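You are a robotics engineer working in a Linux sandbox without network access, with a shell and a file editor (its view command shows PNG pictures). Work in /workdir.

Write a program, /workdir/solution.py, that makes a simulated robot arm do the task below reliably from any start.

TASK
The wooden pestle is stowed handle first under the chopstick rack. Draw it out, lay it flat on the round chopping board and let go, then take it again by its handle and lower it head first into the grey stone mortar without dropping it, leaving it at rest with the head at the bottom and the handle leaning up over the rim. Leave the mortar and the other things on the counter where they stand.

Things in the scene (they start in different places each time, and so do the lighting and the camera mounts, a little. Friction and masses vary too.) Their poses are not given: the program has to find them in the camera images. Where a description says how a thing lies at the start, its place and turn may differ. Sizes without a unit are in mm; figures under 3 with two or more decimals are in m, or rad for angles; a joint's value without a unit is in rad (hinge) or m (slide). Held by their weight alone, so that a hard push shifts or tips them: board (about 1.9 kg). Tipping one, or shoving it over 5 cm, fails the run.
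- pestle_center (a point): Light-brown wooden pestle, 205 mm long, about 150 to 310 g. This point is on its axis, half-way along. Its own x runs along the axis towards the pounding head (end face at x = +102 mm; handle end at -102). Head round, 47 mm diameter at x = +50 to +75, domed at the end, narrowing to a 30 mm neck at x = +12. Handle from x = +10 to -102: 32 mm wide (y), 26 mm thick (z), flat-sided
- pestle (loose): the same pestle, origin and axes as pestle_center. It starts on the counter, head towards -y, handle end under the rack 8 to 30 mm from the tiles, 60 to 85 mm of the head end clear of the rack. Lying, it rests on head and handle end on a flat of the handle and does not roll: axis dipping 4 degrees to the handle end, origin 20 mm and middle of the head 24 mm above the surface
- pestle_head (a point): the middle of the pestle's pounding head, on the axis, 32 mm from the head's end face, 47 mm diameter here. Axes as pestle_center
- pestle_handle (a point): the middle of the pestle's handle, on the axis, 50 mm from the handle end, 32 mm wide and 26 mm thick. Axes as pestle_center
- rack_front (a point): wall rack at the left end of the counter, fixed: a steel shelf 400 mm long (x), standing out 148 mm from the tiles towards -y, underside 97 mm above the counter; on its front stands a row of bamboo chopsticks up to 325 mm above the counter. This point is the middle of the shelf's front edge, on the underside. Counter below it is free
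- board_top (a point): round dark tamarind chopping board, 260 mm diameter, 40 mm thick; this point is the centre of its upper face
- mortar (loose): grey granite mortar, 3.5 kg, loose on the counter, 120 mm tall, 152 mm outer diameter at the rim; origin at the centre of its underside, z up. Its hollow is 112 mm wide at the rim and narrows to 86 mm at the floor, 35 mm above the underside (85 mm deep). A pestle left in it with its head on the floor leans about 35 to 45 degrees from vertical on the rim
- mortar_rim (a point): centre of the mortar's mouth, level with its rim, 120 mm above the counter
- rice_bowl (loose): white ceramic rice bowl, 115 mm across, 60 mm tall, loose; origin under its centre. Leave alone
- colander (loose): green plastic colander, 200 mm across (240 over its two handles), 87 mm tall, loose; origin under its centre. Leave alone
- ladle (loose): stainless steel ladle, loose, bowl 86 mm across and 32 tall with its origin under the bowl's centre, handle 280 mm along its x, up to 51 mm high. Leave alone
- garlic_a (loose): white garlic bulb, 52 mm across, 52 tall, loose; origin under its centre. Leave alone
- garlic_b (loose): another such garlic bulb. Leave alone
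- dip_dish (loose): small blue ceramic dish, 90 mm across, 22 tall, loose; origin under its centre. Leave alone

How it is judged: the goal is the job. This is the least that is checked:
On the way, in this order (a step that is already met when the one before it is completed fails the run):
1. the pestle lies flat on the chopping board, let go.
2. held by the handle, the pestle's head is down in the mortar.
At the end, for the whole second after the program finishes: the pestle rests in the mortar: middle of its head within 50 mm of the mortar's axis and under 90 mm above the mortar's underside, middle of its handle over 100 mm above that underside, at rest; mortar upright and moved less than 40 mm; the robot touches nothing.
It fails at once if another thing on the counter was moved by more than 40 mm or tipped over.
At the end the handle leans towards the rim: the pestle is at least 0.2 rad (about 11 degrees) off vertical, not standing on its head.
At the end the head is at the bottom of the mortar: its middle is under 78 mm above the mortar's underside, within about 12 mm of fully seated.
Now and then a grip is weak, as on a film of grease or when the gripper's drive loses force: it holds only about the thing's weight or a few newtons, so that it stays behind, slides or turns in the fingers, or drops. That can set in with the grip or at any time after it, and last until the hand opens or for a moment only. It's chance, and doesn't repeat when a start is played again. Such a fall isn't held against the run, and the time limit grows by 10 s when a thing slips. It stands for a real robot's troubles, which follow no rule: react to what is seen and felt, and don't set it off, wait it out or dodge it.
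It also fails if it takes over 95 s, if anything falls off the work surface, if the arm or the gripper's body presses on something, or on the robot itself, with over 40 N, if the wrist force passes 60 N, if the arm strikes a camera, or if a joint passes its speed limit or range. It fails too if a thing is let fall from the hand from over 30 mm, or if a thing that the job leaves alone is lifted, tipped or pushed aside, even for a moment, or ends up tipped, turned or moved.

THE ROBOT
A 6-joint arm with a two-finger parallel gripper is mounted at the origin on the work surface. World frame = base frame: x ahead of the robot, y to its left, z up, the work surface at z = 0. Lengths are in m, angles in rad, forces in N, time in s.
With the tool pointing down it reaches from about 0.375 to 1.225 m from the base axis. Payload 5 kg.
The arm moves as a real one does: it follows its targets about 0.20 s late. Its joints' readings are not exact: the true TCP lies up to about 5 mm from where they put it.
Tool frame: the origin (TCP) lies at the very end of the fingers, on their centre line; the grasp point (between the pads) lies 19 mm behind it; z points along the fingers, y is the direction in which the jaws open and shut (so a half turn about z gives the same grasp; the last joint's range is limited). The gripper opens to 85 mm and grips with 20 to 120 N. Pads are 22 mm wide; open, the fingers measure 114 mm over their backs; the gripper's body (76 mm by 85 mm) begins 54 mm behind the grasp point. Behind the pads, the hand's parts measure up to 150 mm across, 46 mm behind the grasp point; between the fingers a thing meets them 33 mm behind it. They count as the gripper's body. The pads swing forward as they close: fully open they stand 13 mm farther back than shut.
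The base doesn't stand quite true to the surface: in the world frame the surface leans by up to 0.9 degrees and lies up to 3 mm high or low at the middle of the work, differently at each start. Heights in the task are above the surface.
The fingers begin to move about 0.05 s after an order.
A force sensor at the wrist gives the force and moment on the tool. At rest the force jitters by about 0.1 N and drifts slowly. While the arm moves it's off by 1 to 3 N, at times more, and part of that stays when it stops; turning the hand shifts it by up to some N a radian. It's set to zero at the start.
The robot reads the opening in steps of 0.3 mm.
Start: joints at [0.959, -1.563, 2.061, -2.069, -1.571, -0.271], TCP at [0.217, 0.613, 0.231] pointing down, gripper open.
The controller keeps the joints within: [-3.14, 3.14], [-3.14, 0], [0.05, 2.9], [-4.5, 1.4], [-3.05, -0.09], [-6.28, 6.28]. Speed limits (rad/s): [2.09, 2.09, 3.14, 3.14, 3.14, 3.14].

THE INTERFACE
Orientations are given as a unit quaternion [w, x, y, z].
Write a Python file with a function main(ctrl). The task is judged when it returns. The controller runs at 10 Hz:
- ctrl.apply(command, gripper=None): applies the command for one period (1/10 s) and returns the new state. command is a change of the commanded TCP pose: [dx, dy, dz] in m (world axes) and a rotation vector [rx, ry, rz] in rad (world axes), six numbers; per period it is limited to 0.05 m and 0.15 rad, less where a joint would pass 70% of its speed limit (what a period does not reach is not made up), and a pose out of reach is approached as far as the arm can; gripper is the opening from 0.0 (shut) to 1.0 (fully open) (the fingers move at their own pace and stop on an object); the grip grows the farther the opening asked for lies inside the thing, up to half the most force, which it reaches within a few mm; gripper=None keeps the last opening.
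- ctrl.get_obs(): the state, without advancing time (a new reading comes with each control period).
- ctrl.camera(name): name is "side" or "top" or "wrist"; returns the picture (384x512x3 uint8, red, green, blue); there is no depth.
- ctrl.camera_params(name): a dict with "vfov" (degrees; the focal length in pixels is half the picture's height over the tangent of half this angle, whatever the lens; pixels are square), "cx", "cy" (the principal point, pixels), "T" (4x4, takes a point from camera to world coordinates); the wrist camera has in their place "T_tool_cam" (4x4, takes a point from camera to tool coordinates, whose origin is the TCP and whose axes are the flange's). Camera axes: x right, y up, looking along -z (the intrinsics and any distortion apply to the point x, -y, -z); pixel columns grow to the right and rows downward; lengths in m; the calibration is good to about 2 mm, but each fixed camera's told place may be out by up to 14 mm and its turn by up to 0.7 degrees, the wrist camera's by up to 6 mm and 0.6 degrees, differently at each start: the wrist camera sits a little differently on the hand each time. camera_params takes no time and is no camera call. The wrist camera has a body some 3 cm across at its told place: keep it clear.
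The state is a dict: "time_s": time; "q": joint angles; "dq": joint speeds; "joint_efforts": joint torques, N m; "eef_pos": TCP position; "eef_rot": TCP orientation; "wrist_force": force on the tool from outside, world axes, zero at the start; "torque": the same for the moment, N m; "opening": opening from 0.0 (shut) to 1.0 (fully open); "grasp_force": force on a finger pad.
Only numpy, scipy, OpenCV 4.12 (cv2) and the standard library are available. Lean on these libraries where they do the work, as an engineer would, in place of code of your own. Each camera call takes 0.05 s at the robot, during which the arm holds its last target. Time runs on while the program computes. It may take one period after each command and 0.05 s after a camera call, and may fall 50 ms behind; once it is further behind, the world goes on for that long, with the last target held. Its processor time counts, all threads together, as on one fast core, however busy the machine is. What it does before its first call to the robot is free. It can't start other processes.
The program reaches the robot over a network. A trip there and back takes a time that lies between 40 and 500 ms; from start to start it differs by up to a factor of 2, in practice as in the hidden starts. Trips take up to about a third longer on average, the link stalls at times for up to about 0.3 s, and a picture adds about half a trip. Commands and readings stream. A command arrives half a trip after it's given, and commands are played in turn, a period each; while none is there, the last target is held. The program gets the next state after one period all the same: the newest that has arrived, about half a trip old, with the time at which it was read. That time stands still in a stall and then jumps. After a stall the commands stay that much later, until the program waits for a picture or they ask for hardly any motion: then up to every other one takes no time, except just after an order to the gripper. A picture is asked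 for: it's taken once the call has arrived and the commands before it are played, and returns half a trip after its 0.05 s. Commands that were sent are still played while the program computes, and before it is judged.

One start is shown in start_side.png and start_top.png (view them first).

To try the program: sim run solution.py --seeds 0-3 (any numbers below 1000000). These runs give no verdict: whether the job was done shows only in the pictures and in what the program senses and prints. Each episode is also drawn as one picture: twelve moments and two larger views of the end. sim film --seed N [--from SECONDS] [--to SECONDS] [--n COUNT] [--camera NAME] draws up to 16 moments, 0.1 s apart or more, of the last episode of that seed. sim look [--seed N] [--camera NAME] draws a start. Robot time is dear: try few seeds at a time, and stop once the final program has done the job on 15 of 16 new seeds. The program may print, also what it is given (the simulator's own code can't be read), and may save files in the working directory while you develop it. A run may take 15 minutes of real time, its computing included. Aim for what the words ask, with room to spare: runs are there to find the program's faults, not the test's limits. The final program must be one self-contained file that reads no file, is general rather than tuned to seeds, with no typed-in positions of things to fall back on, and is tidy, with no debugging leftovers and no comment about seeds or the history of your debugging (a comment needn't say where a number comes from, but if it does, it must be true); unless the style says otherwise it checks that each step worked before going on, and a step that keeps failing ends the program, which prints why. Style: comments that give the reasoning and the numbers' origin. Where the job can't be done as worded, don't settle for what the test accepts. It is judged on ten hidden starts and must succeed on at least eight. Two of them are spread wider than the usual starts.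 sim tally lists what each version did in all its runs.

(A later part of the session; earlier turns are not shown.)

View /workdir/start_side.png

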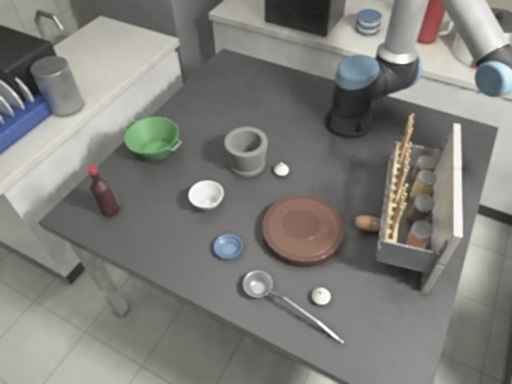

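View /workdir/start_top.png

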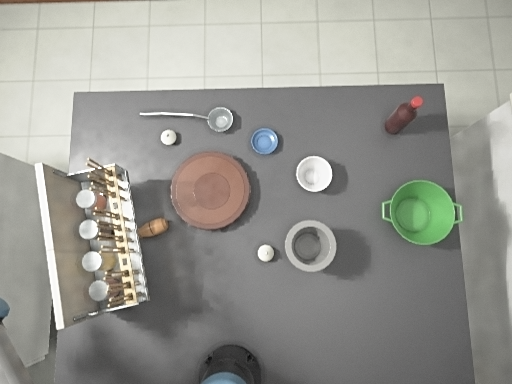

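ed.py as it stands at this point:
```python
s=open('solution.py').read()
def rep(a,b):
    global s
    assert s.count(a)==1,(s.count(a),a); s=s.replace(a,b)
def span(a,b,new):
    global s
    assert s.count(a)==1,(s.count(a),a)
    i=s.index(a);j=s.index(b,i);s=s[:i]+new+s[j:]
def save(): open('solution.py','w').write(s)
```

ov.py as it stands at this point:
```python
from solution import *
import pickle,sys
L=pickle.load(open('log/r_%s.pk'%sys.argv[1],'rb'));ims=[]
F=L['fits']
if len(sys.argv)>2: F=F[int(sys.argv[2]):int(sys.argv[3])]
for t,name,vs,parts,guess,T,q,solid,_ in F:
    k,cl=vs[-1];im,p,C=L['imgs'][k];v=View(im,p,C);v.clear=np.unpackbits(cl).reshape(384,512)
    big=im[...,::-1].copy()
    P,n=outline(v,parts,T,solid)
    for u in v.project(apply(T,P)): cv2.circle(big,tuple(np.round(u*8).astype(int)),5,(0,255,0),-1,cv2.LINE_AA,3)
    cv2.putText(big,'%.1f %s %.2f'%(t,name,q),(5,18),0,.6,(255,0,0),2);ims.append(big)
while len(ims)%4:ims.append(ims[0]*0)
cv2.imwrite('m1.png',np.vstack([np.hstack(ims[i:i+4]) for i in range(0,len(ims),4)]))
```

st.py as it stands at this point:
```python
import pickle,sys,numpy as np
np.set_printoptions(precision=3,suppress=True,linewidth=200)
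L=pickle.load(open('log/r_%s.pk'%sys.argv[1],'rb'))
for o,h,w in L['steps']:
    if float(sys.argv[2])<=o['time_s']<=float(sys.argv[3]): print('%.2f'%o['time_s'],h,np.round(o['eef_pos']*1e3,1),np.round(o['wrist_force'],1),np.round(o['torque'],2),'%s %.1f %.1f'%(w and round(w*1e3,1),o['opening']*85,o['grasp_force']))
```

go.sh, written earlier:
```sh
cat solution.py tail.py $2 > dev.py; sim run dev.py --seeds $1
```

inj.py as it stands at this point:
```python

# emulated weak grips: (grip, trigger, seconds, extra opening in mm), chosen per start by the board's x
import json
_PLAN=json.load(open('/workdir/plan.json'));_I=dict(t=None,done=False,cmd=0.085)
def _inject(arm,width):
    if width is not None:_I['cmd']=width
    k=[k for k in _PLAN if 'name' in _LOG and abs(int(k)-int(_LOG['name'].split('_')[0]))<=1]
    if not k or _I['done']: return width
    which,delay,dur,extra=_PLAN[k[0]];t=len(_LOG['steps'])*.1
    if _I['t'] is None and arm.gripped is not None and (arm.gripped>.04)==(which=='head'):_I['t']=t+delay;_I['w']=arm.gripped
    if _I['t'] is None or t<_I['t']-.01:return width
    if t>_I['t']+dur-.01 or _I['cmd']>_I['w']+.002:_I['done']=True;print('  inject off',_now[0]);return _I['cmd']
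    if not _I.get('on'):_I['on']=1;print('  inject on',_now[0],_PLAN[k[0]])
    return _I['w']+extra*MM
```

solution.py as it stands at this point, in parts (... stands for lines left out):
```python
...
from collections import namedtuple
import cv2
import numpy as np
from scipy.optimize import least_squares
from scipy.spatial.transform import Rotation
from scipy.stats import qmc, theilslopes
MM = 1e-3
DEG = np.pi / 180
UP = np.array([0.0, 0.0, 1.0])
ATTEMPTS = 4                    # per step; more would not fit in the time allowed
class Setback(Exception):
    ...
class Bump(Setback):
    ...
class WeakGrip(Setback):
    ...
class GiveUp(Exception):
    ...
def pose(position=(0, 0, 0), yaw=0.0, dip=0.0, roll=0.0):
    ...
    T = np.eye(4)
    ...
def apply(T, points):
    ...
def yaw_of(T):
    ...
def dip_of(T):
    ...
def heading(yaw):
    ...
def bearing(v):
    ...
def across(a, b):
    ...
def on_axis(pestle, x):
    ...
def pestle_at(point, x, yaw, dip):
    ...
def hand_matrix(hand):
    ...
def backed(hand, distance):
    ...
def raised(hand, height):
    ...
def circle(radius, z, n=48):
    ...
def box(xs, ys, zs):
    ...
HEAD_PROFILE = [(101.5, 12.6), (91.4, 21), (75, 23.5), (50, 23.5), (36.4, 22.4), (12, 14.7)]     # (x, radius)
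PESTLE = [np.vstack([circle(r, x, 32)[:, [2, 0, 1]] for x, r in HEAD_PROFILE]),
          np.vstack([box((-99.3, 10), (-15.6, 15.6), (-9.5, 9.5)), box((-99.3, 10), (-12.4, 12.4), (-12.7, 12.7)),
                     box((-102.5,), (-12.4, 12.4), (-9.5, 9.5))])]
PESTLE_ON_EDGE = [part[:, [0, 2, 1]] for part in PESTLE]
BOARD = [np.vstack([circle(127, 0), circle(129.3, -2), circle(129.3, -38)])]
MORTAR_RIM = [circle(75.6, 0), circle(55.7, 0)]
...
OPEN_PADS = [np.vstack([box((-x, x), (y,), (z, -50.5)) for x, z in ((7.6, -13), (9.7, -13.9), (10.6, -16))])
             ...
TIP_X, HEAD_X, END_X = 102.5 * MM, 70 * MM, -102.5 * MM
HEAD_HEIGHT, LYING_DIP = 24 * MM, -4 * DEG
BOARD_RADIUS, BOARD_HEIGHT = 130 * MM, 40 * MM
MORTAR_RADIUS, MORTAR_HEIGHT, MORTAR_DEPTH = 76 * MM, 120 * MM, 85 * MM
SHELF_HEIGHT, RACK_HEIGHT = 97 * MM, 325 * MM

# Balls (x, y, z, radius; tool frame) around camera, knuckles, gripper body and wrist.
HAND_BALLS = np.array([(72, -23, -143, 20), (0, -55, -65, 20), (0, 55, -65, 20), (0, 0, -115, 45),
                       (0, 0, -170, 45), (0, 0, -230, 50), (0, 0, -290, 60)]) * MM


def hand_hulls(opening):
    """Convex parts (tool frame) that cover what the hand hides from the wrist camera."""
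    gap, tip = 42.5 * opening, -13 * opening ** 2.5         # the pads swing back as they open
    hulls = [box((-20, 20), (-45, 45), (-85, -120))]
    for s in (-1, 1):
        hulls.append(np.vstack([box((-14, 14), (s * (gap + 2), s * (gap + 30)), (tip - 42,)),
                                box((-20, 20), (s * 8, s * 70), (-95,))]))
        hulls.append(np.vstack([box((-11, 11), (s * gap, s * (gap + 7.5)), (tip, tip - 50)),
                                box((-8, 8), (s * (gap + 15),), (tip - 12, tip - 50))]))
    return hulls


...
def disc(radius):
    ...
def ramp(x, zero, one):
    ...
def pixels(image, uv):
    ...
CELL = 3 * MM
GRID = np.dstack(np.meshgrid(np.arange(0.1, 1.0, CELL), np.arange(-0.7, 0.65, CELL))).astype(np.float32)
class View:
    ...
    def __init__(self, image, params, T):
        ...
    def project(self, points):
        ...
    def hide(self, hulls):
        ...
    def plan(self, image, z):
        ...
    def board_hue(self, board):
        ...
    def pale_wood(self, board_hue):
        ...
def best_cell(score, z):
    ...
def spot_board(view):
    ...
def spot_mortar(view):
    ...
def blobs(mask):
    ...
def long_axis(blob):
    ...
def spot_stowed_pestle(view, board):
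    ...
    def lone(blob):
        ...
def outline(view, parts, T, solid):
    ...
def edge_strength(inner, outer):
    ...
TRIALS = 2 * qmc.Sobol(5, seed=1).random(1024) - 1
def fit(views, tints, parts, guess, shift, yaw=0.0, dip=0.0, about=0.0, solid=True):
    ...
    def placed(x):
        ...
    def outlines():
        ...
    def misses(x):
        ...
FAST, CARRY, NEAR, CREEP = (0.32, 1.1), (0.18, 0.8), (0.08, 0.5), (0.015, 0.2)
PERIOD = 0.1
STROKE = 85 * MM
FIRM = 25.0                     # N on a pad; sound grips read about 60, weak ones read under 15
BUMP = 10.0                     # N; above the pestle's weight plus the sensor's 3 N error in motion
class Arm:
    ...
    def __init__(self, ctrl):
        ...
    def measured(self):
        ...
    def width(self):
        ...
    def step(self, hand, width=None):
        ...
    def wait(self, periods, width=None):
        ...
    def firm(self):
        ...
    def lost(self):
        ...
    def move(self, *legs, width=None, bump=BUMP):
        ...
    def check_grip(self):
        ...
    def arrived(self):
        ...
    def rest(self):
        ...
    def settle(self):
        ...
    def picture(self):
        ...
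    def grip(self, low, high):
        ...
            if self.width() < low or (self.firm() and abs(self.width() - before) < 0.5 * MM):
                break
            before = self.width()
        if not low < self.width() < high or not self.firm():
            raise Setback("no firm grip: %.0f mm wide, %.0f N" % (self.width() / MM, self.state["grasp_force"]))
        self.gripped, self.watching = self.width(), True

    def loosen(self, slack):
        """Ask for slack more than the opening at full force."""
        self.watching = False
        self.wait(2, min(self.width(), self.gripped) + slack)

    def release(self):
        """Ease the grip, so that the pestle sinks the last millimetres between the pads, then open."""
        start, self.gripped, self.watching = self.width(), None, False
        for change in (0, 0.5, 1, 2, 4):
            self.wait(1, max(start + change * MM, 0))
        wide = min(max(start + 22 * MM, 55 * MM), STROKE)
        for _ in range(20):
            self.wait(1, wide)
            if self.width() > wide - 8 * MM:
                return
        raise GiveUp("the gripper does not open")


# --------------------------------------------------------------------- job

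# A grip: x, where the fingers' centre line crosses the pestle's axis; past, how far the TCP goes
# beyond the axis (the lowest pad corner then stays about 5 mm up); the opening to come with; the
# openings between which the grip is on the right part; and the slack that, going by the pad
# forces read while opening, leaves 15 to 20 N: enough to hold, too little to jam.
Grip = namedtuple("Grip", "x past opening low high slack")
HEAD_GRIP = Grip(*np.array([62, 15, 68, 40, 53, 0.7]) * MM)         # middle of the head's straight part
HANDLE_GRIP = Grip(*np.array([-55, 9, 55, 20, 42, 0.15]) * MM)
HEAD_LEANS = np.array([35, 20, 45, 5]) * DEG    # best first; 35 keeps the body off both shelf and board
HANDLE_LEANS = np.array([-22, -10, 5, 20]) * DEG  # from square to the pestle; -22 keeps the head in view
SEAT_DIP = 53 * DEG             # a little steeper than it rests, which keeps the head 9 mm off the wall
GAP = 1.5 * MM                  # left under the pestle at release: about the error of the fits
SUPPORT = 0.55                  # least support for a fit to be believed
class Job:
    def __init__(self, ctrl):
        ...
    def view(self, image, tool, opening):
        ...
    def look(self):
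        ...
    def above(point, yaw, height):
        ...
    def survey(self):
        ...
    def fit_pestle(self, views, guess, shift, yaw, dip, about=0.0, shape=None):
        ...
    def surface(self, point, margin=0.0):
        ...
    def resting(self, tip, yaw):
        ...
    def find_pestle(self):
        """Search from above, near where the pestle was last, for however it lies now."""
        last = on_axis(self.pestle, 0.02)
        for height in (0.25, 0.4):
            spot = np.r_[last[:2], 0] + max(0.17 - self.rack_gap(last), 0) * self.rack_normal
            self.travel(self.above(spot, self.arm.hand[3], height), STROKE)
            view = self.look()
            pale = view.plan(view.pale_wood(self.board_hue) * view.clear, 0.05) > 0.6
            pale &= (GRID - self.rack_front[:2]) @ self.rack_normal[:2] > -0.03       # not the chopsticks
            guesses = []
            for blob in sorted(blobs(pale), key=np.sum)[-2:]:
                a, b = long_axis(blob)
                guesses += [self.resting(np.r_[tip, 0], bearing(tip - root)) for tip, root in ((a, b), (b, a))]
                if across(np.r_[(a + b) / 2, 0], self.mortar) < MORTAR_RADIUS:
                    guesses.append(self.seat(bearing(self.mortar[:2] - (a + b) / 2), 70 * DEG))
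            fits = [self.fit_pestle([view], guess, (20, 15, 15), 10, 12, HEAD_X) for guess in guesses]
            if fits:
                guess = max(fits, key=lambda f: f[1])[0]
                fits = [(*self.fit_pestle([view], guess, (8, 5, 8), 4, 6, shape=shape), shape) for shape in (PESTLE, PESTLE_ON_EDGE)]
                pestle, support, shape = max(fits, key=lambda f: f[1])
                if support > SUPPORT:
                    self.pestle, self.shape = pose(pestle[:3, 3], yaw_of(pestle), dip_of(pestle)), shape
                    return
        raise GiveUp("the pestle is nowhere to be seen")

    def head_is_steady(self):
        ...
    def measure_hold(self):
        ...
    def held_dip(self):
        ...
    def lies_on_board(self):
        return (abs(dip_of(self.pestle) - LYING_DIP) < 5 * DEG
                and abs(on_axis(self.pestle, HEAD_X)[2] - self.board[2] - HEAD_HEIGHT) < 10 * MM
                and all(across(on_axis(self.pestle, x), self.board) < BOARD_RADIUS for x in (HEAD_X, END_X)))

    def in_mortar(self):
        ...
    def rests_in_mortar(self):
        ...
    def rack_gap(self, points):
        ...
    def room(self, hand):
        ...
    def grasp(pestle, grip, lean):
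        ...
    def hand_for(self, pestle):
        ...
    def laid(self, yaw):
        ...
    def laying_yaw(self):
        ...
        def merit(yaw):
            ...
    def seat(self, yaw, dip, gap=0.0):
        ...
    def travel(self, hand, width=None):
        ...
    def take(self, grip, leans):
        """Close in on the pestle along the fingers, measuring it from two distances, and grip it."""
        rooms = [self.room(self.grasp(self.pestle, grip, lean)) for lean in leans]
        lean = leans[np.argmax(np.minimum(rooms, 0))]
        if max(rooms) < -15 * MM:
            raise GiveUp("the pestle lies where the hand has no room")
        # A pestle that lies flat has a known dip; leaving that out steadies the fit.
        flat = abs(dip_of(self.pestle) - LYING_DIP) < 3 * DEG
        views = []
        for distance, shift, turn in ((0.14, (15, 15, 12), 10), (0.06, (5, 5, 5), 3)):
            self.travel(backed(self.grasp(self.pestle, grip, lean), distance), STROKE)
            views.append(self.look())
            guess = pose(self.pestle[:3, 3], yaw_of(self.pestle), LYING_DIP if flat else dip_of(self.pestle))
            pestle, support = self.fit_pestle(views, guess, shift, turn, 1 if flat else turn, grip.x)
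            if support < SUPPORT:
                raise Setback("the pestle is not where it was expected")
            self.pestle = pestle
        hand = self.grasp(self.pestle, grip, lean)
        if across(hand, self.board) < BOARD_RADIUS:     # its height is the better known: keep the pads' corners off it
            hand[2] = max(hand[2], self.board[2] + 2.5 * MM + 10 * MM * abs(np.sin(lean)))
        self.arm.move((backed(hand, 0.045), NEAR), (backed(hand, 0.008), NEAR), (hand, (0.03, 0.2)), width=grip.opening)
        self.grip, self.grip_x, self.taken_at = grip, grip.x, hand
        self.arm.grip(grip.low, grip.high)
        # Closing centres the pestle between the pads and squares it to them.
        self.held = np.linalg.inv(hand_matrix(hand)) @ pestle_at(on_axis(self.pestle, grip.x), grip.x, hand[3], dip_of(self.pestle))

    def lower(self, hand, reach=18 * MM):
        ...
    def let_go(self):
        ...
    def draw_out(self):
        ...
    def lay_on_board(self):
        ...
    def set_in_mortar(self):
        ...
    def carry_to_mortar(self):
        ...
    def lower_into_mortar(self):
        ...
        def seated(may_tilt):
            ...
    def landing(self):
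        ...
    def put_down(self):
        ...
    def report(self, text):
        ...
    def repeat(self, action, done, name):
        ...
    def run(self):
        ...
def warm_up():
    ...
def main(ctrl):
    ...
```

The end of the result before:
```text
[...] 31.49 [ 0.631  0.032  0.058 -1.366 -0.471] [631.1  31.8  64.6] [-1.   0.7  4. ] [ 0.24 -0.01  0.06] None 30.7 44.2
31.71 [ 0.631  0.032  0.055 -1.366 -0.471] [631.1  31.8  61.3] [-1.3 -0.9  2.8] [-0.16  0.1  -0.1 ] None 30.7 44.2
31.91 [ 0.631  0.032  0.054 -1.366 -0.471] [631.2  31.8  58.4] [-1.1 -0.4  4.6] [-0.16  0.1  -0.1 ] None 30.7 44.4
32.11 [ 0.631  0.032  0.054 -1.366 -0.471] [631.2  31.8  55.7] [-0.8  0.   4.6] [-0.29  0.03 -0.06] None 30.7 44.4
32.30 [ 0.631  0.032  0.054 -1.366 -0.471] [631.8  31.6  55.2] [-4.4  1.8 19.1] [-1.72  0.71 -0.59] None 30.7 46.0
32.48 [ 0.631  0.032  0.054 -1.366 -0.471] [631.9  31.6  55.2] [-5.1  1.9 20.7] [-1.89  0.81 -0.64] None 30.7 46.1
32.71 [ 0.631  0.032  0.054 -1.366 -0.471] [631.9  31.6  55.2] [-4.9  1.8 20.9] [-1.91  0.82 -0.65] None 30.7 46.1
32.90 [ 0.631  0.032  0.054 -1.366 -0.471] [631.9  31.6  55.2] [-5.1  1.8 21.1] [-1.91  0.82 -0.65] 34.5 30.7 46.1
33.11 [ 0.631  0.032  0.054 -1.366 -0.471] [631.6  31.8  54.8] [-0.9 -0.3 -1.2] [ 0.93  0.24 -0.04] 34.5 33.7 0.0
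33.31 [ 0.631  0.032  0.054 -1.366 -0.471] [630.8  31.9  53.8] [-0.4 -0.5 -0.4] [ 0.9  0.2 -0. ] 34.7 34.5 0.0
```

```bash
cd /workdir; python3 - <<'E'
from ed import *
span("    def loosen(self","    def release",'''    def loosen(self, slack):
        """Bring the pads' force down to about 16 N: enough to hold, too little to jam. Ask for slack
        more than the opening at full force, then correct at the 45 N/mm measured on the handle."""
        self.watching = False
        width = min(self.width(), self.gripped) + slack
        for _ in range(3):
            self.wait(5, width)
            excess = self.state["grasp_force"] - 16
            if excess < 8:
                return
            width += min(excess, 25) / 45 * MM

''')
rep('''forces read while opening, leaves 15 to 20 N: enough to hold, too little to jam.''','''forces read while opening, leaves about 20 N.''')
rep('''            fits = [self.fit_pestle([view], guess, (20, 15, 15), 10, 12, HEAD_X) for guess in guesses]
''','''            # One view says little about the dip, so a pestle on one level is taken to lie flat.
            fits = [self.fit_pestle([view], guess, (20, 15, 15), 10, 1 if lies_flat(guess) else 12, HEAD_X) for guess in guesses]
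''')
rep("(8, 5, 8), 4, 6, shape=shape), shape)","(8, 5, 8), 4, 1, shape=shape), shape)")
rep("        flat = abs(dip_of(self.pestle) - LYING_DIP) < 3 * DEG\n","        flat = lies_flat(self.pestle)\n")
rep("(abs(dip_of(self.pestle) - LYING_DIP) < 5 * DEG\n","(lies_flat(self.pestle, 5 * DEG)\n")
rep('''def hand_hulls(''','''def lies_flat(pestle, within=3 * DEG):
    return abs(dip_of(pestle) - LYING_DIP) < within


def hand_hulls(''')
save()
E
cat > inj.py <<'E'

import json,sys
_PLAN=json.load(open('/workdir/plan.json'));_I=dict(t=None,done=False,cmd=0.085)
def _inject(arm,width):
    if width is not None:_I['cmd']=width
    k=[k for k in _PLAN if 'name' in _LOG and abs(int(k)-int(_LOG['name'].split('_')[0]))<=1]
    if not k or _I['done']: return width
    which,delay,dur,extra=_PLAN[k[0]];t=len(_LOG['steps'])*.1
    f=sys._getframe();st=[]
    while f:st.append(f.f_code.co_name);f=f.f_back
    if not _I.get('on') and which not in st:_I['t']=None
    if _I['t'] is None and arm.gripped is not None and which in st:_I['t']=t+delay;_I['w']=arm.gripped
    if _I['t'] is None or t<_I['t']-.01:return width
    if t>_I['t']+dur-.01 or _I['cmd']>_I['w']+.002:_I['done']=True;print('  inject off',_now[0]);return _I['cmd']
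    if not _I.get('on'):_I['on']=1;print('  inject on',_now[0],_PLAN[k[0]])
    return _I['w']+extra*MM
E
echo '{"577":["draw_out",1.9,0.4,4],"522":["carry_to_mortar",1.5,99,1.08],"639":["carry_to_mortar",2.8,0.3,4],"463":["carry_to_mortar",1.3,0.3,1.3]}' > plan.json; sh go.sh 8-10 inj.py | grep -v " survey p";  sh go.sh 1 inj.py | grep -v " survey p"
```

```text
seed 8: ran (59.77 s, 0.67 s of it while the program computed)
  peaks (forces smoothed over 0.04 s; joint_speed as a share of its limit): {'wrist_N': 18.58, 'joint_speed': 0.36}
  printed:
      log 522_557 hue 18.408913
      9.1 take p=[522.  355.9  23.6] yaw -97.7 dip -2.9 q=0.94 d=[-2.3 -0.6  2. ] ddip 1.1
      10.3 take p=[522.5 357.3  21.1] yaw -97.8 dip -2.7 q=0.90 d=[-1.5  0.2 -3.8] ddip 1.3
      15.7 head_is_steady p=[500.7 194.3  94.4] yaw -97.8 dip -17.7 q=0.77 d=[1.4 0.5 0.7] ddip -0.7
      18.1 head_is_steady p=[522.4 -37.9 115. ] yaw -117.8 dip -5.7 q=0.79 d=[-0.7 -0.2 -1. ] ddip -1.7
      24.9 lay_on_board p=[522.5 -38.   64.3] yaw -117.6 dip -5.1 q=0.99 d=[-0.4 -0.2  1.4] ddip -1.1
    25.2 s: the pestle is flat on the board.
      26.4 take p=[523.  -36.9  63.8] yaw -117.7 dip -4.0 q=0.98 d=[-1.2 -0.  -0.4] ddip 0.0
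      27.6 take p=[522.9 -37.6  62.8] yaw -117.7 dip -3.9 q=0.98 d=[ 0.6  0.3 -1. ] ddip 0.1
      30.6 measure_hold p=[524.4 -35.1  79.7] yaw -117.7 dip 2.1 q=0.97 d=[-3.2  0.3 -1.9] ddip 6.0
    31.0 s: the pestle did not come up with the hand.
      37.3 find_pestle p=[522.7 -37.7  64.3] yaw -117.4 dip -4.2 q=1.00 d=[-4.2  1.1  1.9] ddip -0.2
      37.3 find_pestle p=[521.9 -38.6  57.6] yaw 57.0 dip -3.8 q=0.49 d=[-9.1 -6.7 -5.1] ddip 0.2
      37.3 find_pestle p=[522.7 -37.8  64.4] yaw -117.4 dip -4.5 q=1.00 d=[0.1 0.  0.1] ddip -0.2
      37.3 find_pestle p=[522.6 -37.9  63.9] yaw -117.5 dip -4.5 q=0.79 d=[ 0.1 -0.  -0.4] ddip -0.3
      39.0 take p=[523.9 -36.6  64.3] yaw -117.6 dip -3.5 q=0.99 d=[-1.6  0.8  0.5] ddip 0.5
      40.2 take p=[523.8 -37.1  63.5] yaw -117.7 dip -3.5 q=0.98 d=[ 0.5  0.2 -0.4] ddip 0.5
      43.3 measure_hold p=[524.6 -36.4  89. ] yaw -117.7 dip -4.3 q=0.97 d=[-1.   0.5 -0.1] ddip -0.9
      inject on 45.1667 ['carry_to_mortar', 1.5, 99, 1.08]
    45.5 s: the grip went weak.
      48.8 measure_hold p=[ 528.  -271.2  300.3] yaw -27.4 dip 60.5 q=0.19 d=[-2.6  1.7  9. ] ddip 7.5
      48.8 measure_hold p=[ 497.9 -256.5  302.1] yaw -27.4 dip 63.5 q=0.37 d=[-35.7   0.9 -13.9] ddip 10.5
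      48.8 measure_hold p=[ 496.9 -256.1  297.4] yaw -27.4 dip 73.5 q=0.40 d=[-28.3   0.8 -11.5] ddip 10.5
      48.8 measure_hold p=[ 495.8 -255.5  289.7] yaw -27.4 dip 83.5 q=0.49 d=[-18.2   0.8  -8.3] ddip 10.5
      48.8 measure_hold p=[ 485.7 -251.   274. ] yaw 152.6 dip 86.5 q=0.86 d=[ -1.5   0.2 -12.7] ddip 10.5
      48.8 measure_hold p=[ 488.2 -251.9  274.3] yaw 152.6 dip 84.7 q=0.94 d=[ 0.1  0.5 -6.5] ddip 2.3
      48.8 measure_hold p=[ 487.9 -251.8  274.1] yaw 152.6 dip 84.8 q=0.91 d=[ 0.2 -0.  -0.4] ddip -0.1
      51.7 measure_hold p=[ 543.1 -281.7  158.8] yaw -27.2 dip 88.1 q=0.93 d=[-0.3 -0.6 -1.7] ddip -0.9
      inject off 56.1333
      57.9 set_in_mortar p=[ 527.8 -273.8  135. ] yaw -25.3 dip 58.3 q=0.56 d=[-12.6   0.7  -5.2] ddip 9.3
    58.3 s: the pestle is resting in the mortar.
seed 9: ran (64.87 s, 0.68 s of it while the program computed)
  peaks (forces smoothed over 0.04 s; joint_speed as a share of its limit): {'wrist_N': 7.28, 'joint_speed': 0.51}
  printed:
      log 639_319 hue 18.634348
      9.7 take p=[608.2 304.3  17.3] yaw -98.0 dip -4.7 q=0.98 d=[ 0.1 -1.7 -0.6] ddip -0.7
      10.8 take p=[608.4 305.2  16.1] yaw -97.9 dip -4.7 q=0.95 d=[-1.   0.2 -0.3] ddip -0.7
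      15.6 head_is_steady p=[586.9 144.9  90.1] yaw -97.9 dip -19.4 q=0.98 d=[1.5 0.8 0.6] ddip -2.4
      17.9 head_is_steady p=[639.6 -18.4 115.5] yaw -77.9 dip -4.1 q=0.93 d=[-0.4 -0.1 -0.2] ddip -0.1
      24.7 lay_on_board p=[640.7 -18.9  62.4] yaw -78.2 dip -5.2 q=1.00 d=[0.3 0.9 1.4] ddip -1.2
    25.0 s: the pestle is flat on the board.
      26.2 take p=[641.3 -17.9  64.5] yaw -78.2 dip -3.9 q=0.99 d=[-0.7  0.8  2.2] ddip 0.1
      27.3 take p=[641.3 -17.9  63.9] yaw -78.3 dip -3.5 q=0.99 d=[-0.1  0.  -0.1] ddip 0.5
      30.3 measure_hold p=[641.1 -16.4  87.3] yaw -78.3 dip -5.1 q=0.95 d=[-1.5  0.3 -2.9] ddip -1.6
      inject on 33.3833 ['carry_to_mortar', 2.8, 0.3, 4]
    33.7 s: the grip went weak.
      inject off 33.675
    34.1 s: the pestle slipped out of the fingers.
      36.2 find_pestle p=[ 420.8 -141.5   25. ] yaw -69.9 dip -3.7 q=0.81 d=[-1.1 -1.7  3.8] ddip 0.3
      36.2 find_pestle p=[ 412.1 -144.8   19.7] yaw 112.4 dip -3.9 q=0.55 d=[ 8.2 10.2 -2. ] ddip 0.1
      36.2 find_pestle p=[ 420.7 -141.5   24.7] yaw -69.9 dip -3.5 q=0.81 d=[-0.  -0.1 -0.3] ddip 0.2
      36.2 find_pestle p=[ 420.  -142.3   24.1] yaw -69.0 dip -3.8 q=1.00 d=[ 0.4 -1.1 -1. ] ddip -0.1
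      37.9 take p=[ 420.5 -140.6   26.6] yaw -68.9 dip -3.6 q=0.98 d=[-1.2  1.   3. ] ddip 0.4
      39.0 take p=[ 420.6 -140.8   25.9] yaw -68.9 dip -3.2 q=0.97 d=[0.2 0.1 0. ] ddip 0.8
    41.3 s: the grip went weak.
      45.5 find_pestle p=[ 419.8 -141.8   24.8] yaw -68.9 dip -3.8 q=1.00 d=[ 0.6 -2.2  3.6] ddip 0.2
      45.5 find_pestle p=[ 418.3 -138.4   40.3] yaw 118.9 dip -3.8 q=0.43 d=[ 9.9 10.6 18.4] ddip 0.2
      45.5 find_pestle p=[ 419.4 -141.9   23.6] yaw -68.6 dip -3.7 q=0.84 d=[-0.2 -0.4 -1.2] ddip 0.1
      45.5 find_pestle p=[ 419.8 -141.9   24.8] yaw -68.9 dip -3.7 q=1.00 d=[ 0.1  0.  -0. ] ddip 0.1
      47.1 take p=[ 421.1 -140.    27.3] yaw -68.9 dip -3.6 q=0.99 d=[-1.1  1.8  3. ] ddip 0.4
      48.3 take p=[ 421.2 -140.3   26. ] yaw -68.9 dip -3.1 q=0.97 d=[ 0.3  0.  -0.4] ddip 0.9
      51.4 measure_hold p=[ 421.1 -138.8   50.7] yaw -68.9 dip -3.9 q=0.96 d=[-1.4  0.5 -0.8] ddip -0.8
      54.9 measure_hold p=[ 295.4 -287.5  257.4] yaw -44.3 dip 53.5 q=0.91 d=[0.5 0.3 0.6] ddip 0.5
      56.8 measure_hold p=[ 294.2 -287.1  150.5] yaw -44.3 dip 52.3 q=0.96 d=[-0.4 -0.2 -1.2] ddip -0.7
      63.0 set_in_mortar p=[ 296.4 -289.8  121.4] yaw -43.9 dip 46.7 q=0.90 d=[ 3.6 -0.1 -1.6] ddip -2.3
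    63.4 s: the pestle is resting in the mortar.
seed 10: ran (57.28 s, 1.1 s of it while the program computed)
  peaks (forces smoothed over 0.04 s; joint_speed as a share of its limit): {'wrist_N': 12.61, 'joint_speed': 0.53}
  printed:
      log 463_389 hue 19.364662
      9.3 take p=[495.  305.5  25.2] yaw -70.4 dip -2.5 q=0.95 d=[-2.8 -1.6  4.6] ddip 1.5
      10.5 take p=[494.8 305.   22.9] yaw -70.4 dip -3.6 q=0.94 d=[ 0.3 -0.4 -2.7] ddip 0.4
      15.7 head_is_steady p=[548.7 151.4  97.3] yaw -70.4 dip -17.1 q=0.79 d=[ 1.  -0.6  0.2] ddip -0.1
      18.6 head_is_steady p=[463.6  41.5 115.5] yaw -140.4 dip -4.0 q=0.86 d=[-1.1 -0.2 -0.6] ddip -0.0
      25.5 lay_on_board p=[463.   39.8  64.9] yaw -139.9 dip -5.0 q=1.00 d=[0.7 0.5 3.4] ddip -1.0
    25.9 s: the pestle is flat on the board.
      27.1 take p=[463.2  39.4  66.5] yaw -140.1 dip -2.8 q=0.98 d=[0.3 0.7 2.8] ddip 1.2
      28.4 take p=[462.1  39.1  64.7] yaw -140.0 dip -3.0 q=0.99 d=[ 0.8 -0.6 -0.9] ddip 1.0
      31.6 measure_hold p=[462.7  40.1  89.7] yaw -140.0 dip -3.3 q=0.99 d=[-1.1 -0.3 -0.1] ddip -0.3
      inject on 33.275 ['carry_to_mortar', 1.3, 0.3, 1.3]
      inject off 33.5667
    33.7 s: the grip went weak.
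    34.0 s: the pestle slipped out of the fingers.
      35.8 find_pestle p=[1000.2   96.2   33.1] yaw -109.1 dip -3.8 q=0.40 d=[ 5.9  6.1 11.1] ddip 0.1
      35.8 find_pestle p=[987.5  -2.8  30.4] yaw 90.6 dip -3.8 q=0.33 d=[-9.7 -7.5  9.4] ddip 0.1
      35.8 find_pestle p=[459.8  77.8  70. ] yaw -134.2 dip -1.4 q=0.92 d=[1.7 3.5 5.1] ddip 16.1
      35.8 find_pestle p=[458.3  82.9  56.4] yaw 42.3 dip -3.8 q=0.57 d=[-14.   -4.1  -4.3] ddip 0.2
      35.8 find_pestle p=[459.7  77.9  69.9] yaw -134.1 dip -1.4 q=0.95 d=[-0.  -0.2 -0.1] ddip -0.1
      35.8 find_pestle p=[458.2  79.3  67.2] yaw -132.7 dip -1.7 q=0.75 d=[ 0.  -2.2 -2.9] ddip -0.4
      37.5 take p=[459.   80.5  65. ] yaw -133.2 dip -2.6 q=0.75 d=[-1.7 -3.1 -3.5] ddip 1.4
      38.7 take p=[458.5  80.4  64.1] yaw -133.1 dip -2.5 q=0.74 d=[ 0.5 -0.5  0.5] ddip 1.5
      41.8 measure_hold p=[456.9  80.9  90.3] yaw -133.1 dip -0.1 q=0.71 d=[ 0.7 -1.4  3.6] ddip 2.4
      41.8 measure_hold p=[457.   81.   90.3] yaw -133.1 dip -0.1 q=0.70 d=[-11.4  -1.4   3.6] ddip 2.4
      41.8 measure_hold p=[457.   81.   90.4] yaw -133.1 dip 0.1 q=0.70 d=[-12.1  -1.4   3.9] ddip -7.4
      41.8 measure_hold p=[457.4  80.3  95.1] yaw -133.1 dip 7.0 q=0.48 d=[-15.6  -0.6  14.8] ddip -10.5
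      41.8 measure_hold p=[471.6  93.5  93.7] yaw -133.1 dip 19.1 q=0.46 d=[-37.5   0.7  15. ] ddip -8.4
      41.8 measure_hold p=[437.   57.1  31.1] yaw -133.1 dip 29.0 q=0.45 d=[36.   0.3  0.5] ddip -8.5
      41.8 measure_hold p=[471.9  94.3  28. ] yaw -133.1 dip 53.6 q=0.32 d=[ 0.5  0.5 -7.5] ddip 6.1
      41.8 measure_hold p=[457.   81.   90.3] yaw -133.1 dip -0.1 q=0.70 d=[-0.1 -0.   0.1] ddip -0.0
      46.6 measure_hold p=[ 361.7 -219.2  258.4] yaw -31.4 dip 53.2 q=0.84 d=[-0.3  0.5  1.2] ddip 0.2
      48.7 measure_hold p=[ 360.6 -219.4  147.4] yaw -31.3 dip 52.3 q=0.77 d=[-0.2 -0.1 -0.7] ddip -0.7
      48.7 measure_hold p=[ 360.6 -219.4  147.5] yaw -31.3 dip 52.3 q=0.78 d=[-12.3  -0.1  -0.7] ddip -0.8
      48.7 measure_hold p=[ 360.9 -219.5  147.5] yaw -31.3 dip 52.5 q=0.76 d=[-12.1  -0.   -0.2] ddip -10.5
      48.7 measure_hold p=[ 363.1 -220.5  146.7] yaw -31.3 dip 62.5 q=0.47 d=[-13.2   0.3  11.1] ddip -10.5
      48.7 measure_hold p=[ 342.7 -206.4   95.7] yaw -31.3 dip 80.0 q=0.48 d=[29.1  1.7 -3.6] ddip -3.0
      48.7 measure_hold p=[ 309.2 -185.8   92.3] yaw 148.7 dip 78.5 q=0.45 d=[ 33.8   1.9 -15. ] ddip 8.5
      48.7 measure_hold p=[ 360.6 -219.4  147.5] yaw -31.3 dip 52.3 q=0.78 d=[-0.   0.   0.1] ddip 0.1
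      55.4 set_in_mortar p=[ 370.1 -220.6  135.9] yaw -31.3 dip 54.7 q=0.89 d=[-6.2  3.9  4.4] ddip 5.7
    55.8 s: the pestle is resting in the mortar.
seed 8 drawn, picture: /workdir/pics/film_32_8.png
seed 9 drawn, picture: /workdir/pics/film_32_9.png
seed 10 drawn, picture: /workdir/pics/film_32_10.png
3 run
seed 1: ran (57.83 s, 1.02 s of it while the program computed)
  peaks (forces smoothed over 0.04 s; joint_speed as a share of its limit): {'wrist_N': 7.86, 'joint_speed': 0.36}
  printed:
      log 577_511 hue 17.254448
      8.5 take p=[511.1 318.7  24.6] yaw -65.5 dip -4.0 q=0.98 d=[0.5 0.5 5.2] ddip 0.0
      9.6 take p=[510.4 320.1  22.1] yaw -65.5 dip -3.9 q=0.99 d=[-1.8 -0.  -2.5] ddip 0.1
      inject on 13.5083 ['draw_out', 1.9, 0.4, 4]
    13.8 s: the grip went weak.
      inject off 13.9167
    14.3 s: the pestle slipped out of the fingers.
      16.9 find_pestle p=[551.7 252.1  44.2] yaw -60.2 dip -3.9 q=0.81 d=[-0.1 -0.2 22.5] ddip 0.1
      16.9 find_pestle p=[555.8 247.4  45.5] yaw 120.5 dip 18.1 q=0.66 d=[26.8 -1.6  1.5] ddip 8.7
      16.9 find_pestle p=[551.8 251.4  48.5] yaw -60.2 dip -4.2 q=0.79 d=[ 1.  -0.3  4.2] ddip -0.2
      16.9 find_pestle p=[551.6 250.6  51.2] yaw -59.9 dip -4.0 q=0.64 d=[ 1.7 -0.8  6.9] ddip -0.0
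      19.0 take p=[549.  256.4  49.8] yaw -63.0 dip -5.4 q=0.57 d=[-5.7 -2.8  3.3] ddip -1.4
      20.1 take p=[548.7 256.2  50.4] yaw -62.5 dip -5.5 q=0.50 d=[0.1 0.1 2.2] ddip -1.5
    20.3 s: the pestle is not where it was expected.
      22.4 find_pestle p=[551.6 252.   44. ] yaw -60.1 dip -4.1 q=0.84 d=[-1.1 -0.2 22.5] ddip -0.1
      22.4 find_pestle p=[555.6 242.8  54.8] yaw 122.6 dip 20.3 q=0.69 d=[21.   3.2  7.4] ddip 10.9
      22.4 find_pestle p=[551.8 251.   48.7] yaw -60.2 dip -4.4 q=0.87 d=[ 1.3 -0.4  4.6] ddip -0.3
      22.4 find_pestle p=[552.2 250.   54.6] yaw -60.4 dip -4.0 q=0.71 d=[ 2.7 -0.5 10.4] ddip 0.0
      24.3 take p=[541.  270.1  39. ] yaw -61.7 dip -4.3 q=0.68 d=[-22.5  -1.5  -7.7] ddip -0.3
      25.5 take p=[542.4 268.3  40.8] yaw -61.8 dip -5.1 q=0.59 d=[2.3 0.2 2.8] ddip -1.1
      29.9 head_is_steady p=[592.5 172.6  97.2] yaw -61.8 dip -20.0 q=0.48 d=[ 6.2 -1.   1.9] ddip -3.0
      32.0 head_is_steady p=[584.2  49.  123.6] yaw -31.9 dip -2.6 q=0.62 d=[7.5 1.  5. ] ddip 1.4
    32.3 s: the pestle moved in the fingers.
      38.2 lay_on_board p=[594.3  44.6  63.4] yaw -31.3 dip -5.5 q=0.98 d=[18.   2.8  0.4] ddip -1.5
    38.5 s: the pestle is flat on the board.
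      39.7 take p=[595.8  44.8  64.5] yaw -31.4 dip -3.0 q=0.97 d=[1.2 1.  2. ] ddip 1.0
      40.8 take p=[595.8  44.5  63.9] yaw -31.3 dip -2.5 q=0.97 d=[ 0.2 -0.3  0.9] ddip 1.5
      43.8 measure_hold p=[594.9  45.4  88. ] yaw -31.3 dip -2.9 q=0.93 d=[-1.2  0.3 -1.1] ddip -0.4
      47.6 measure_hold p=[ 479.5 -231.1  253.4] yaw -25.8 dip 50.8 q=0.92 d=[-0.4  0.  -4.4] ddip -2.2
      49.7 measure_hold p=[ 481.7 -232.5  147.6] yaw -25.8 dip 53.3 q=0.86 d=[ 0.  -0.   0.9] ddip 0.3
      56.1 set_in_mortar p=[ 483.2 -231.9  121.5] yaw -25.0 dip 48.0 q=0.92 d=[ 0.3  1.7 -2. ] ddip -1.0
    56.4 s: the pestle is resting in the mortar.
seed 1 drawn, picture: /workdir/pics/film_33_1.png
1 run
```

```bash
cd /workdir; python3 ov.py 577_511 5 21; cp m1.png m2.png; python3 - <<'E'
import subprocess,cv2,numpy as np
o=[]
for a in (['522_557','22','26'],['463_389','13','17'],['463_389','33','34']):
    subprocess.run(['python3','ov.py']+a);o.append(cv2.imread('m1.png'))
cv2.imwrite('m1.png',np.vstack(o))
E
python3 st.py 522_557 52 56.5 | awk 'NR%3==0'
```

View /workdir/m2.png

View /workdir/m1.png

```text
52.44 [ 0.545 -0.283  0.217 -0.477  0.429] [ 544.6 -282.8  216.8] [ 0.3  0.8 -1.4] [-0.51 -0.92 -0.  ] 31.8 31.7 1.8
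52.74 [ 0.545 -0.283  0.216 -0.477  0.429] [ 544.6 -282.8  216.8] [ 0.2  0.8 -1.3] [-0.51 -0.93 -0.  ] 31.8 31.7 1.8
53.04 [ 0.545 -0.283  0.212 -0.477  0.429] [ 544.7 -282.8  216.6] [ 0.1  0.8 -1. ] [-0.5  -0.91 -0.01] 31.8 31.7 1.8
53.33 [ 0.545 -0.282  0.208 -0.477  0.429] [ 544.6 -282.7  213.8] [ 0.3  1.2 -1.7] [-0.52 -0.91 -0.01] 31.8 31.7 1.8
53.62 [ 0.545 -0.282  0.203 -0.477  0.429] [ 544.6 -282.5  209.5] [-0.1  1.2 -1.6] [-0.52 -0.93 -0.01] 31.8 31.7 1.8
53.94 [ 0.545 -0.282  0.199 -0.477  0.429] [ 544.6 -282.3  204.8] [-0.2  0.3 -1.5] [-0.51 -0.92  0.  ] 31.8 31.7 1.8
54.23 [ 0.543 -0.281  0.199 -0.477  0.429] [ 544.6 -282.1  200.5] [ 0.3  0.6 -1.5] [-0.51 -0.93  0.01] 31.8 31.7 1.8
54.54 [ 0.534 -0.276  0.199 -0.477  0.429] [ 544.3 -282.   199.2] [0.2 0.8 4.4] [-0.17 -0.36 -0.  ] 31.8 31.7 2.4
54.84 [ 0.523 -0.271  0.199 -0.477  0.429] [ 537.3 -278.3  198.9] [-0.2  1.1  1. ] [-0.48 -0.7   0.02] 31.8 31.7 2.0
55.13 [ 0.513 -0.265  0.199 -0.477  0.429] [ 527.1 -272.8  198.7] [ 0.4  0.4 -0.8] [-0.5 -0.9 -0. ] 31.8 31.7 1.7
55.44 [ 0.507 -0.262  0.199 -0.477  0.429] [ 516.5 -267.3  198.7] [ 0.   0.8 -1.1] [-0.55 -0.96  0.01] 31.8 31.7 1.6
55.73 [ 0.507 -0.262  0.199 -0.477  0.429] [ 508.6 -263.1  198.7] [ 0.5  0.6 -1.2] [-0.57 -0.97 -0.  ] 31.8 31.7 1.5
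56.04 [ 0.507 -0.262  0.199 -0.477  0.429] [ 507.  -262.3  198.7] [ 0.8  0.6 -1.1] [-0.57 -0.99  0.  ] 31.8 31.7 1.5
56.33 [ 0.507 -0.262  0.199 -0.477  0.429] [ 507.  -262.3  198.7] [ 0.7  0.6 -1. ] [-0.57 -1.   -0.01] 35.7 31.7 1.5
```

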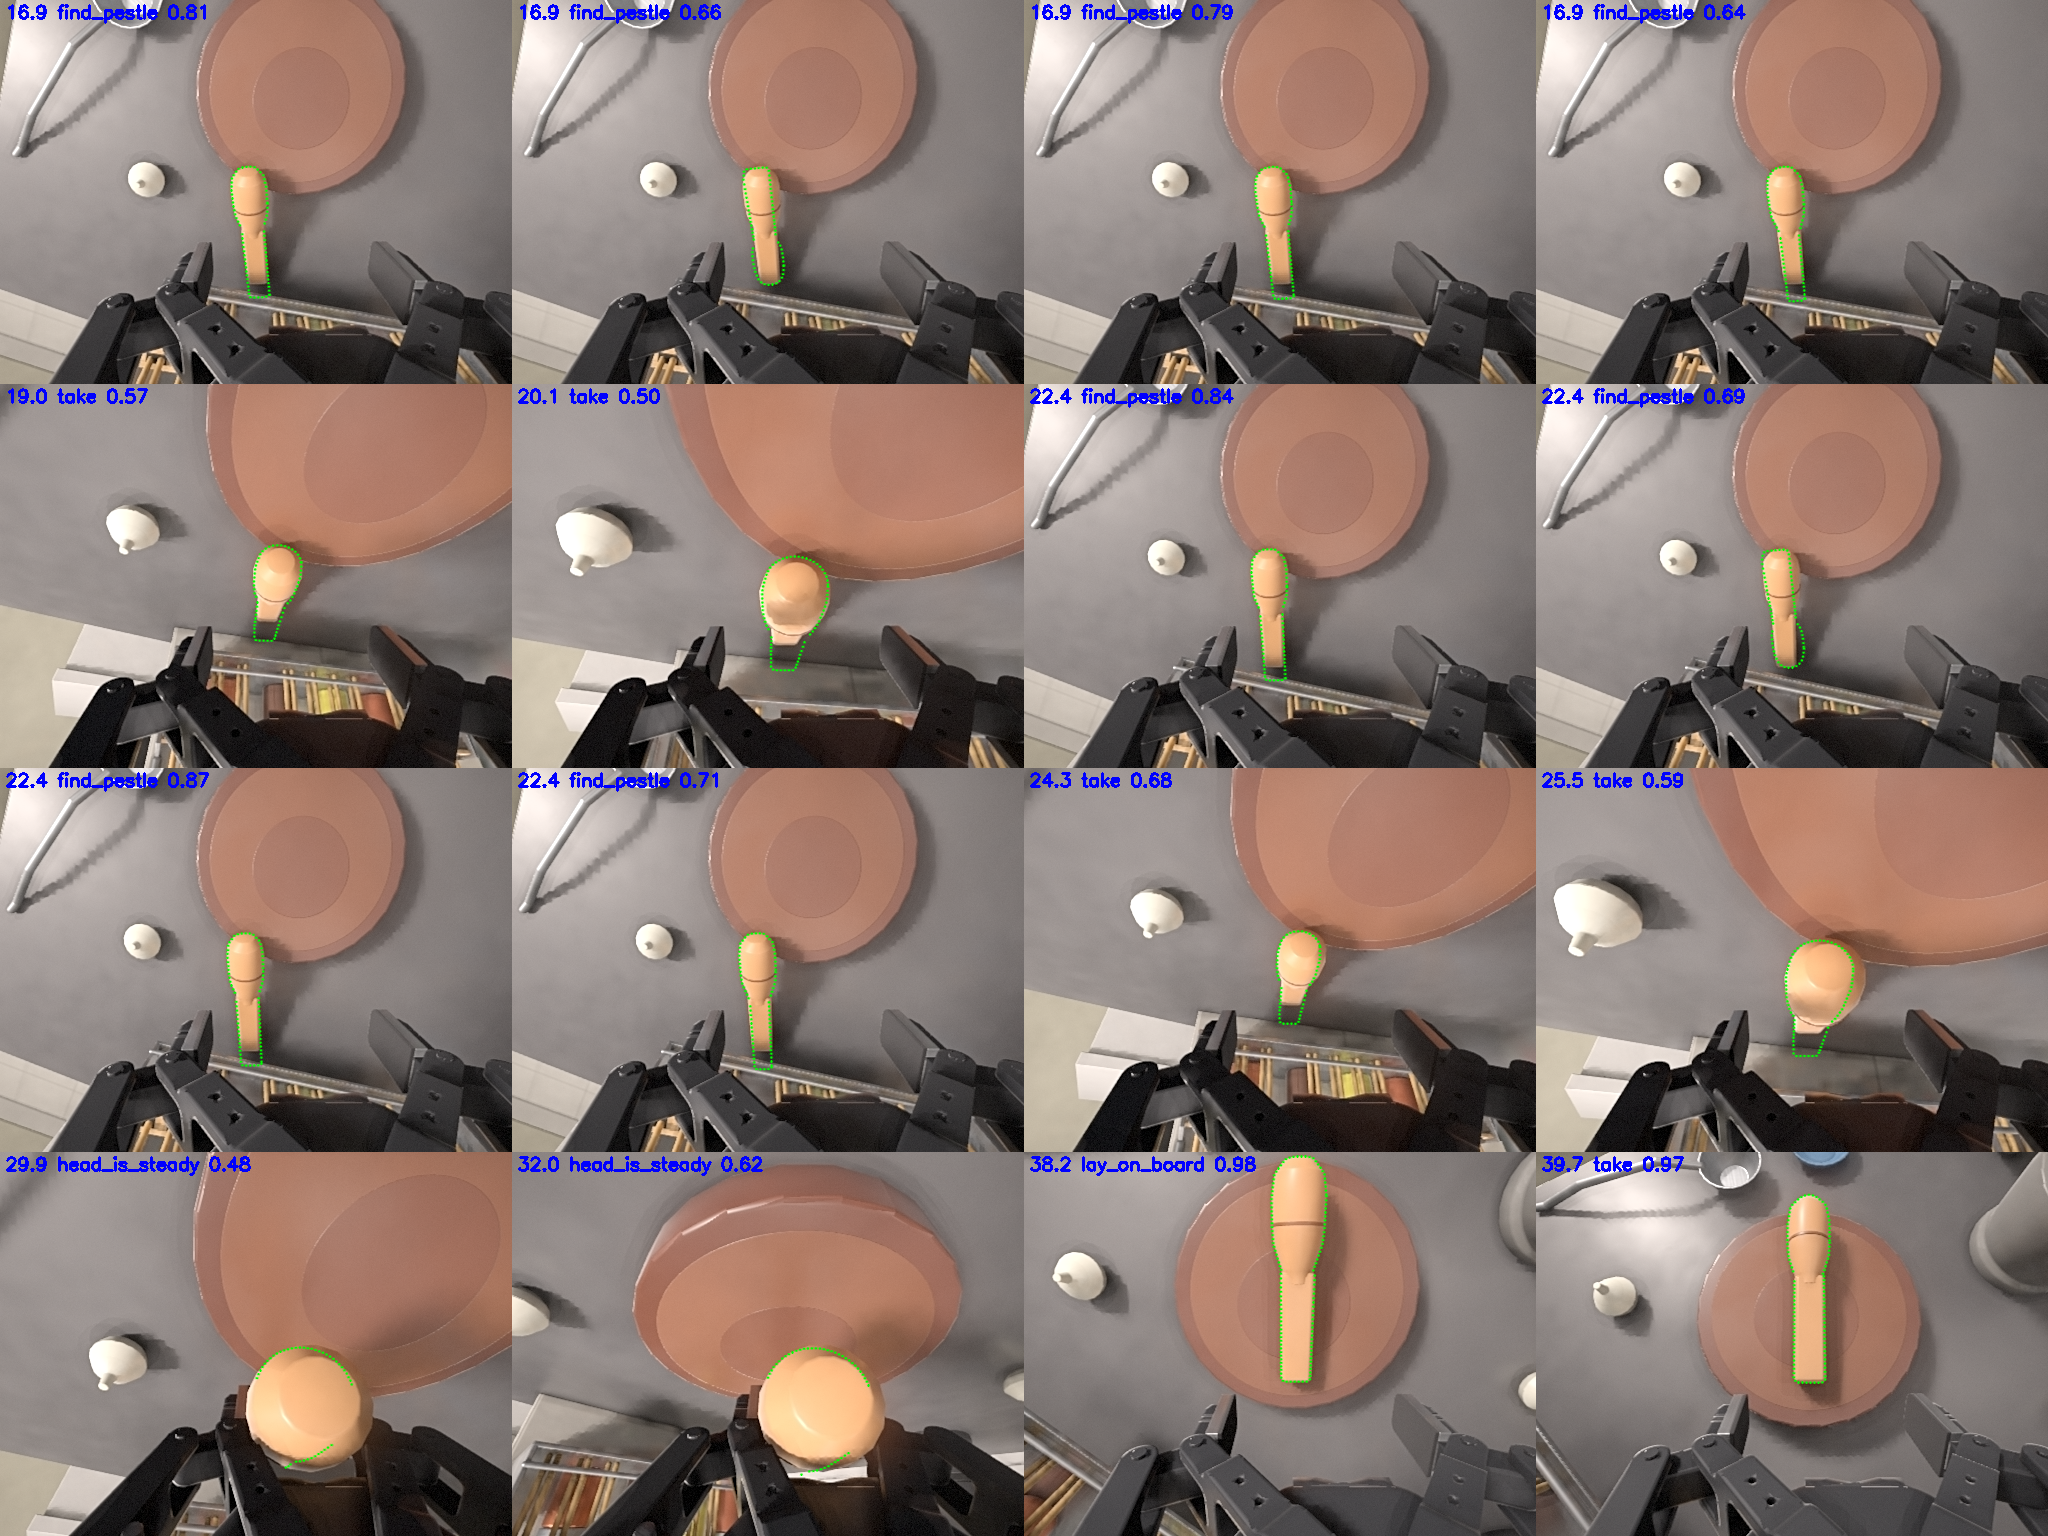

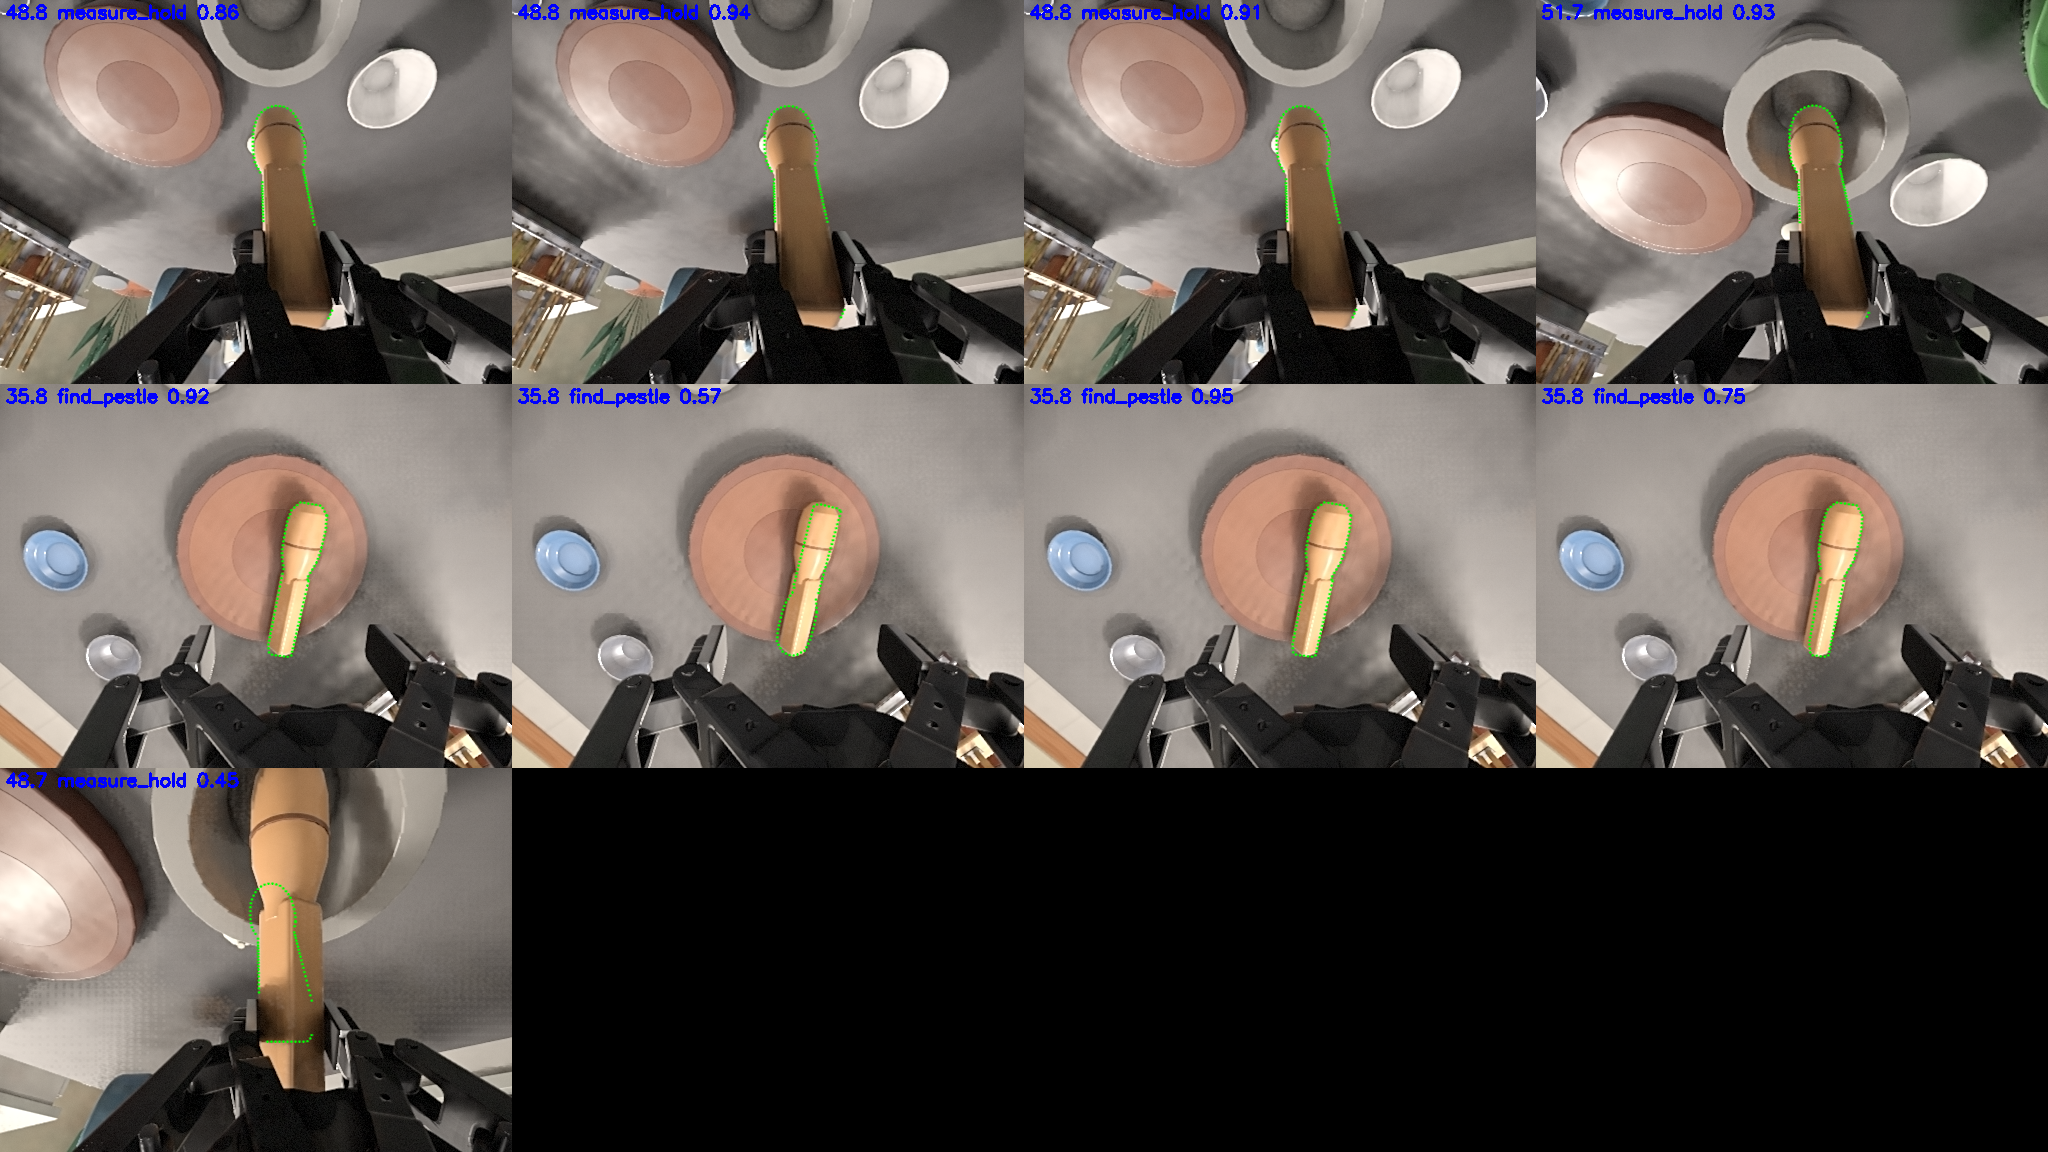

